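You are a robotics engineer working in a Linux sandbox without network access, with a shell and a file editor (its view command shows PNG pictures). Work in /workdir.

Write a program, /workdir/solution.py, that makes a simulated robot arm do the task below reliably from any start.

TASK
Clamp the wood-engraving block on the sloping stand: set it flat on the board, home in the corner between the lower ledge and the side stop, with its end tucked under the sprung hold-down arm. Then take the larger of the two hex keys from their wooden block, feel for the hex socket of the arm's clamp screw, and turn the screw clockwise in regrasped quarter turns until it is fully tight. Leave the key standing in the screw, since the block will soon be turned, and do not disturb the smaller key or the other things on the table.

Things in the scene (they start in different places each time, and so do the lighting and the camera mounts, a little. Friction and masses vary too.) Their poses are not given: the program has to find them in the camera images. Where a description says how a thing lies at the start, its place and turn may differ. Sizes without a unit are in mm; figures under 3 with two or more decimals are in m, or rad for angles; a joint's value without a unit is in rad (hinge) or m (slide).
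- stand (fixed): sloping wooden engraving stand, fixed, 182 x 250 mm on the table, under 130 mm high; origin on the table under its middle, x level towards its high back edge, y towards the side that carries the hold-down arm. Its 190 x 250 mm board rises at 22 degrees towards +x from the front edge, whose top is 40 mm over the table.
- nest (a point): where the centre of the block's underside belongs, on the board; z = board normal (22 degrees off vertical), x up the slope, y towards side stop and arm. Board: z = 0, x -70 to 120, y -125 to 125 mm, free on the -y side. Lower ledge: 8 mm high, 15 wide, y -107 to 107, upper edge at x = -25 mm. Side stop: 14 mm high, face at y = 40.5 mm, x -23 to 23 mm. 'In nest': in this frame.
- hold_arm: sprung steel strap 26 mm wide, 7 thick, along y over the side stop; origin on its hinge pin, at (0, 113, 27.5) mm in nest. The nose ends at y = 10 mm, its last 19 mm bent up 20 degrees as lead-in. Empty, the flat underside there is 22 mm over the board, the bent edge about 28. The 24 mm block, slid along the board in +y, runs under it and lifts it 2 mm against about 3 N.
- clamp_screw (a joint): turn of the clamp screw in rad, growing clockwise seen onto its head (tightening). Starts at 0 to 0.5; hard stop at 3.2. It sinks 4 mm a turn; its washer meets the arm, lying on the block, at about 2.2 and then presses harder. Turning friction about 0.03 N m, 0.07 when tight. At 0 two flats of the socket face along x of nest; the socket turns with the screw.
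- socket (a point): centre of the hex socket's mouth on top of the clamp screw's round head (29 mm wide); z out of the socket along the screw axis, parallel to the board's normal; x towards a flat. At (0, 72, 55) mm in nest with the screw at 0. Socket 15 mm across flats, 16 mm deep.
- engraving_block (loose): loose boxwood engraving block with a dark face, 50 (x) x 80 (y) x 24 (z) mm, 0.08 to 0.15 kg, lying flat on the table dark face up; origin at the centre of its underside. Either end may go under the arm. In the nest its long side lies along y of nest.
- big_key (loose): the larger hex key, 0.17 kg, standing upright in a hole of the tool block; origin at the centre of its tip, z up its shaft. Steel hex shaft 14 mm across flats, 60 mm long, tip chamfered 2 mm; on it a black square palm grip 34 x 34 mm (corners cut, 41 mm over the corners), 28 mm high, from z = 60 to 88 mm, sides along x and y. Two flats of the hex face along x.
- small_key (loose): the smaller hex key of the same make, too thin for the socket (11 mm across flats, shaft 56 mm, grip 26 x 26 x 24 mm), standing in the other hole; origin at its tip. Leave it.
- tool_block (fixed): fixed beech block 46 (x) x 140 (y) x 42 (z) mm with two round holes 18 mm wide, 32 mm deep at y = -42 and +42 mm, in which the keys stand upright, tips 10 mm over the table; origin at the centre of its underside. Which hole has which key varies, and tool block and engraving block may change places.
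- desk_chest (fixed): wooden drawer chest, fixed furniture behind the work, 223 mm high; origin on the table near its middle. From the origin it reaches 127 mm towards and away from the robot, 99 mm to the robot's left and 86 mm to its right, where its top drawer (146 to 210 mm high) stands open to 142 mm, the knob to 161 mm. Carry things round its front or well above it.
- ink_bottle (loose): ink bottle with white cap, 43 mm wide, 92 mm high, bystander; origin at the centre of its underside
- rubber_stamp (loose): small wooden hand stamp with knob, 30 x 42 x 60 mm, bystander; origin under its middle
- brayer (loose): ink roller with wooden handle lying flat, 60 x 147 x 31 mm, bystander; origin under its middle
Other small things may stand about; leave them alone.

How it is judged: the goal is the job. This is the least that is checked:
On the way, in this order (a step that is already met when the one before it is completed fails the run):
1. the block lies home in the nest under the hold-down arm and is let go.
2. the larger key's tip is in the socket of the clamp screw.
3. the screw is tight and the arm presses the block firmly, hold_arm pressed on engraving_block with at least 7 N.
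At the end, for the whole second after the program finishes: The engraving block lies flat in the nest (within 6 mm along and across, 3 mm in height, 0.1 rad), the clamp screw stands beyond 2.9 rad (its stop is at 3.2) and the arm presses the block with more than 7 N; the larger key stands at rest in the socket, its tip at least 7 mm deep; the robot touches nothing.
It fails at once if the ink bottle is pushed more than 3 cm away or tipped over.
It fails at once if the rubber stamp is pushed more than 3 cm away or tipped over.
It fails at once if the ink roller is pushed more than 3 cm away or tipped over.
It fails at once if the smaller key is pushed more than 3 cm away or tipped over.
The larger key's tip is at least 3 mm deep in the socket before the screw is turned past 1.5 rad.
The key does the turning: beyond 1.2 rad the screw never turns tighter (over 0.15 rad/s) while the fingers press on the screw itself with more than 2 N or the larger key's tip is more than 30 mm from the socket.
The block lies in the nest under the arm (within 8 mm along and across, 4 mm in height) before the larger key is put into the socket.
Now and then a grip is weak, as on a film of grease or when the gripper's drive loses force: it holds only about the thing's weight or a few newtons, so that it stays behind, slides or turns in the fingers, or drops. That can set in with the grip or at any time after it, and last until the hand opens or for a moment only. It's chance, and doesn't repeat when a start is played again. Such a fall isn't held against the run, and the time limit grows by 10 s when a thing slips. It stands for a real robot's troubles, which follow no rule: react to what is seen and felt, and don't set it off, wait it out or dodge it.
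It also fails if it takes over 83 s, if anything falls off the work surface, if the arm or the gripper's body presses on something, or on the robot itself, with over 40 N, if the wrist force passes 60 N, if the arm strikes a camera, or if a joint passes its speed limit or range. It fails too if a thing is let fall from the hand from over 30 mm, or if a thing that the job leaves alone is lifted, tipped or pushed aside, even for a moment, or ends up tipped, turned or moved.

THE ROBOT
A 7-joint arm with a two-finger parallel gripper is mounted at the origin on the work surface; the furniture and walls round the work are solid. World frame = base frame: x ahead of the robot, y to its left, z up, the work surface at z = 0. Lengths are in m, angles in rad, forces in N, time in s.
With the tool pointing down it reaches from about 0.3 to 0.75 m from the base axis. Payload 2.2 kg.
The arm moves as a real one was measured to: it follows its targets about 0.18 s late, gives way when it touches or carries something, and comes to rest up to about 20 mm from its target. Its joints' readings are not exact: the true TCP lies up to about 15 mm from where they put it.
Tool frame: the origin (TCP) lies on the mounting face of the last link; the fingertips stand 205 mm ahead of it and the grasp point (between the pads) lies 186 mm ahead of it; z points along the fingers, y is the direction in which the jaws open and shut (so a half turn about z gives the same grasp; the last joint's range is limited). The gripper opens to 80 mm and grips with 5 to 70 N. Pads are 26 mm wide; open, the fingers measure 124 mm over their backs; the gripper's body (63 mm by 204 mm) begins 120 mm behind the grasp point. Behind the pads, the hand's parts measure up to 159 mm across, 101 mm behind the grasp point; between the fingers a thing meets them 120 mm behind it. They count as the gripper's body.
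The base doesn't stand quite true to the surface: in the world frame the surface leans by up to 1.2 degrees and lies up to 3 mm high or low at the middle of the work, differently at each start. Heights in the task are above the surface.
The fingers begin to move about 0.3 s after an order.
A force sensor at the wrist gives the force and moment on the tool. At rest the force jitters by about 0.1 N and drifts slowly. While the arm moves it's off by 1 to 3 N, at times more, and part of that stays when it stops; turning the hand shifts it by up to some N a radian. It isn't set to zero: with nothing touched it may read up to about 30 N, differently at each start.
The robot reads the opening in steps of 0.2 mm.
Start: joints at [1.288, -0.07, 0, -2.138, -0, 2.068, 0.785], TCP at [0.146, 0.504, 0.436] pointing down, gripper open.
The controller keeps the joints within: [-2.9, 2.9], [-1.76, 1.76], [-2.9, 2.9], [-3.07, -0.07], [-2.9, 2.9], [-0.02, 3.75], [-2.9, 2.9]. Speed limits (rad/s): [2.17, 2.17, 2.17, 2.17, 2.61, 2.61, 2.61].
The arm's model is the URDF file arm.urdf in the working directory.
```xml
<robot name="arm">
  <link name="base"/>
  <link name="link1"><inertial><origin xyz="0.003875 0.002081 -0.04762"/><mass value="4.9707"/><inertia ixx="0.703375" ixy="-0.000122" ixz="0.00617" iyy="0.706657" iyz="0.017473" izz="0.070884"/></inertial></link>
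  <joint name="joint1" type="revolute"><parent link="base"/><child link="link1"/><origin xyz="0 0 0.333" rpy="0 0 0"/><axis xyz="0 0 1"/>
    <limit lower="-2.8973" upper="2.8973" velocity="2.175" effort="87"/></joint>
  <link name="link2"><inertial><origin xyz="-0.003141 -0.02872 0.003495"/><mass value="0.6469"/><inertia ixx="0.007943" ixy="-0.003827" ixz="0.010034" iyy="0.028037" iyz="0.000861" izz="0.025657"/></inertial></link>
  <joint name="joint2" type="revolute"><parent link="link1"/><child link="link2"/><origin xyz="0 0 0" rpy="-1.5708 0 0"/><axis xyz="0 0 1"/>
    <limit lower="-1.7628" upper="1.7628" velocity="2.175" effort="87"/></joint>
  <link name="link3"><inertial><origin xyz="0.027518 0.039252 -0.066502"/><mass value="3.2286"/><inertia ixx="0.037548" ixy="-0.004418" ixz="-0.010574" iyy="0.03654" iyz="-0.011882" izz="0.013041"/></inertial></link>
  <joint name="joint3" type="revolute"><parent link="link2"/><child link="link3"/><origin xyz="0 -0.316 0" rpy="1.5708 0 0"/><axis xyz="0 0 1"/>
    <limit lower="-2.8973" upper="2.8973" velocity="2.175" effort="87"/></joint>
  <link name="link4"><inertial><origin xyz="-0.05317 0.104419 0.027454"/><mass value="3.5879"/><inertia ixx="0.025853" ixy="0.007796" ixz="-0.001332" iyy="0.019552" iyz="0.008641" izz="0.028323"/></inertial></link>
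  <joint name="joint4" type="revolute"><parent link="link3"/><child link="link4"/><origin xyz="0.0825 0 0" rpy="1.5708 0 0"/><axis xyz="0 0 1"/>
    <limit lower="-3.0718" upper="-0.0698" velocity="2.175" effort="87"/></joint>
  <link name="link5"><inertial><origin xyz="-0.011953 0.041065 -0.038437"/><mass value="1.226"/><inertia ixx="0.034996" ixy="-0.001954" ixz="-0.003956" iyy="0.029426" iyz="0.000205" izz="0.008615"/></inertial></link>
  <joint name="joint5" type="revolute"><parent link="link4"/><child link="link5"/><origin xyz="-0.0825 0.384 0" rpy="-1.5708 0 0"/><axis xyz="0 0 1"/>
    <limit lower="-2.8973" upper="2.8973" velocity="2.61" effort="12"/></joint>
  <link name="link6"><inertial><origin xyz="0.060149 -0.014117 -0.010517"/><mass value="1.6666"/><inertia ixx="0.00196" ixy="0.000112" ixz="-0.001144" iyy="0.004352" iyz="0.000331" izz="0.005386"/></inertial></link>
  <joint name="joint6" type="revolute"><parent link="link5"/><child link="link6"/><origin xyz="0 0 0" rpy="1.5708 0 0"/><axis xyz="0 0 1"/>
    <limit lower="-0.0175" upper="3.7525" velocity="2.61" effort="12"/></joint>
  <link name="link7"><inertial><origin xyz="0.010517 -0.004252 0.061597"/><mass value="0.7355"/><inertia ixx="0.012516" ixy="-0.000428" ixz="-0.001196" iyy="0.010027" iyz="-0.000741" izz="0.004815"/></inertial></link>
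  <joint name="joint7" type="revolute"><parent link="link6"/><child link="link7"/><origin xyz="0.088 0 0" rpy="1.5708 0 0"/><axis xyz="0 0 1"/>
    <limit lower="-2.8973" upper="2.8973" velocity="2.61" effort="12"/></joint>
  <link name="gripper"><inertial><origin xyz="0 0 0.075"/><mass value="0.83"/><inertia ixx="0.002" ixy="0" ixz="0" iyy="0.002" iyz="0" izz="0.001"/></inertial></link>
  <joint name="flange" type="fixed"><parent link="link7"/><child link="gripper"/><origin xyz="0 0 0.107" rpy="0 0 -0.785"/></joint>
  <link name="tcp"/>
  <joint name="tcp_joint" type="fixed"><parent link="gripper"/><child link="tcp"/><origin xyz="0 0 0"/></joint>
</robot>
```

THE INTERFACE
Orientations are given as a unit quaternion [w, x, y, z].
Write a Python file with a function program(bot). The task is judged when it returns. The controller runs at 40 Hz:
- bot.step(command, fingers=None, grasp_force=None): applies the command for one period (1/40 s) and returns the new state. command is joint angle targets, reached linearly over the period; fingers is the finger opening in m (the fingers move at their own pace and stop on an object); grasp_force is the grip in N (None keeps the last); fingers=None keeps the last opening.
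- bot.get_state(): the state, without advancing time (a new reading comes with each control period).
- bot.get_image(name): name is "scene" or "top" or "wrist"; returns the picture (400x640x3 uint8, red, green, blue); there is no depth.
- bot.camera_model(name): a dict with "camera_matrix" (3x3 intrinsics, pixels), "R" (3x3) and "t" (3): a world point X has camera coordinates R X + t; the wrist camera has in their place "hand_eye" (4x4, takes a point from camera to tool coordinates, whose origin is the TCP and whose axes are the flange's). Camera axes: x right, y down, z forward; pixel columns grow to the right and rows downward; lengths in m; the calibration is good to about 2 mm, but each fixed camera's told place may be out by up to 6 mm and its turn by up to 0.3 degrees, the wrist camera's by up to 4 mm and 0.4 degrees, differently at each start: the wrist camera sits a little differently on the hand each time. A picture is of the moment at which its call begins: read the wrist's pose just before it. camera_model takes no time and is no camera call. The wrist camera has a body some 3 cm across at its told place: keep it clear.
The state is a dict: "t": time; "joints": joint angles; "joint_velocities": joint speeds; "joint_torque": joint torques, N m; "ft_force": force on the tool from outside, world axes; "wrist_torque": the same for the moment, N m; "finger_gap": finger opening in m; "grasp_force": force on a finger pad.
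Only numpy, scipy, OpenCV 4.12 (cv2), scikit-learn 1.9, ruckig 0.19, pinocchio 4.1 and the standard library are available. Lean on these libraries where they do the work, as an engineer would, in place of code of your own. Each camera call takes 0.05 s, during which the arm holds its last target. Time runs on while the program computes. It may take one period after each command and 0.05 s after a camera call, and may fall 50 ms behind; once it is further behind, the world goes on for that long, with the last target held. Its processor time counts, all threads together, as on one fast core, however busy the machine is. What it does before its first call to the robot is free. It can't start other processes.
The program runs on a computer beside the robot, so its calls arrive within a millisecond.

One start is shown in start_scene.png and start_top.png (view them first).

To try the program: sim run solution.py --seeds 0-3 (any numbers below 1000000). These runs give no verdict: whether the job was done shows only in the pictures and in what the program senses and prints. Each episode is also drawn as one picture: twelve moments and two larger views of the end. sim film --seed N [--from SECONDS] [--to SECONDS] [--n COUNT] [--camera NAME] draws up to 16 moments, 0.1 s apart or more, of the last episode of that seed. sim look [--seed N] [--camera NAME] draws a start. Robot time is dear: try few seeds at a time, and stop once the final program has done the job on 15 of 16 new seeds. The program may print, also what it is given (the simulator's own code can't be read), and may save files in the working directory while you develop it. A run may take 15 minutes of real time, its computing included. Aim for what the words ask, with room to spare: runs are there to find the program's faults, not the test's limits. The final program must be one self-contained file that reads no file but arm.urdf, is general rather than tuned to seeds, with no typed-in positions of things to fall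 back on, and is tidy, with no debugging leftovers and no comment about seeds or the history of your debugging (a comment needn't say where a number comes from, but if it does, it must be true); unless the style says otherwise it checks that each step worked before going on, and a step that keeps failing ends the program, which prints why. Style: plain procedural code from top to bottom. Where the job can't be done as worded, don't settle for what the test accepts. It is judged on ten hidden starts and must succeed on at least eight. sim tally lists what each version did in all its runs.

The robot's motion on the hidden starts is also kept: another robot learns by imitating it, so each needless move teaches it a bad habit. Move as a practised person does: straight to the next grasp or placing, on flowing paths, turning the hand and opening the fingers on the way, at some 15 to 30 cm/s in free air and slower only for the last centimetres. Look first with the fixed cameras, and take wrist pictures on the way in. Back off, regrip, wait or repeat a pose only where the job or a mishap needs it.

View /workdir/start_scene.png

View /workdir/start_top.png

```bash
cd /workdir; ls -la; sim --help; nproc; python3 -V; python3 -c "import matplotlib; print('mpl')"
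```

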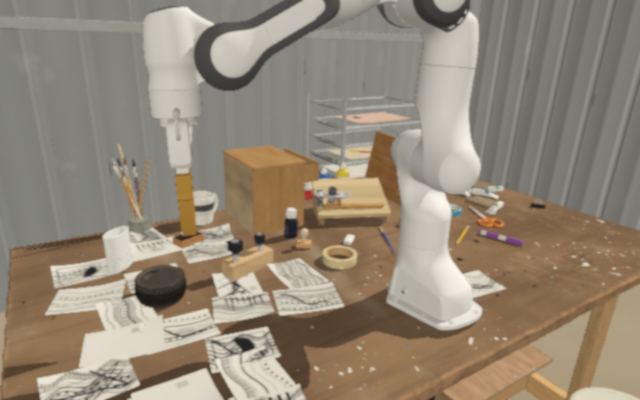

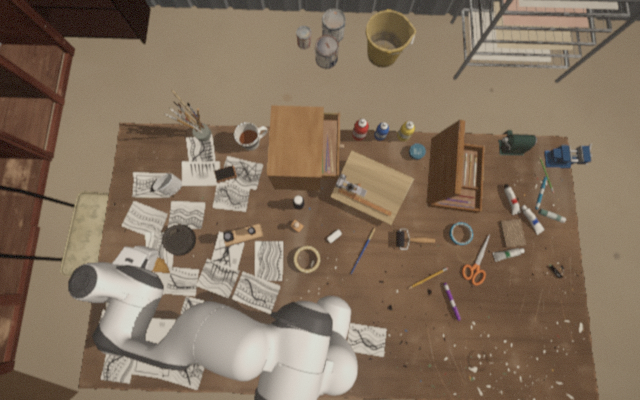

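```text
total 704
drwxr-xr-x  3 agent agent   4096 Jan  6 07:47 .
drwxr-xr-x 23 root  root    4096 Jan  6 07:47 ..
-rw-r--r--  1 agent agent   3563 Jan  1  1970 arm.urdf
drwxr-xr-x  2 agent agent   4096 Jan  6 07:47 pics
-rw-r--r--  1 agent agent 288860 Jan  1  1970 start_scene.png
-rw-r--r--  1 agent agent 412744 Jan  1  1970 start_top.png
usage: sim [-h] {run,look,film,tally} ...

positional arguments:
  {run,look,film,tally}

options:
  -h, --help            show this help message and exit
4
Python 3.13.15
Traceback (most recent call last):
  File "<string>", line 1, in <module>
    import matplotlib; print('mpl')
    ^^^^^^^^^^^^^^^^^
ModuleNotFoundError: No module named 'matplotlib'
```

```bash
cd /workdir; for c in run look film tally; do sim $c --help; done; ls pics; cat arm.urdf | head -5; sim look --seed 1 --camera top;  sim look --seed 1 --camera wrist; ls pics
```

```text
usage: sim run [-h] [--seeds SEEDS] [--film] program

positional arguments:
  program

options:
  -h, --help     show this help message and exit
  --seeds SEEDS
  --film
usage: sim look [-h] [--seed SEED] [--camera CAMERA]

options:
  -h, --help       show this help message and exit
  --seed SEED
  --camera CAMERA
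usage: sim film [-h] [--seed SEED] [--from START] [--to STOP] [--n N]
                [--camera CAMERA]

options:
  -h, --help       show this help message and exit
  --seed SEED
  --from START
  --to STOP
  --n N
  --camera CAMERA
usage: sim tally [-h] [program]

positional arguments:
  program

options:
  -h, --help  show this help message and exit
<robot name="arm">
  <link name="base"/>
  <link name="link1"><inertial><origin xyz="0.003875 0.002081 -0.04762"/><mass value="4.9707"/><inertia ixx="0.703375" ixy="-0.000122" ixz="0.00617" iyy="0.706657" iyz="0.017473" izz="0.070884"/></inertial></link>
  <joint name="joint1" type="revolute"><parent link="base"/><child link="link1"/><origin xyz="0 0 0.333" rpy="0 0 0"/><axis xyz="0 0 1"/>
    <limit lower="-2.8973" upper="2.8973" velocity="2.175" effort="87"/></joint>
picture: /workdir/pics/look_1.png
picture: /workdir/pics/look_2.png
look_1.png
look_2.png
```

View /workdir/pics/look_1.png

View /workdir/pics/look_2.png

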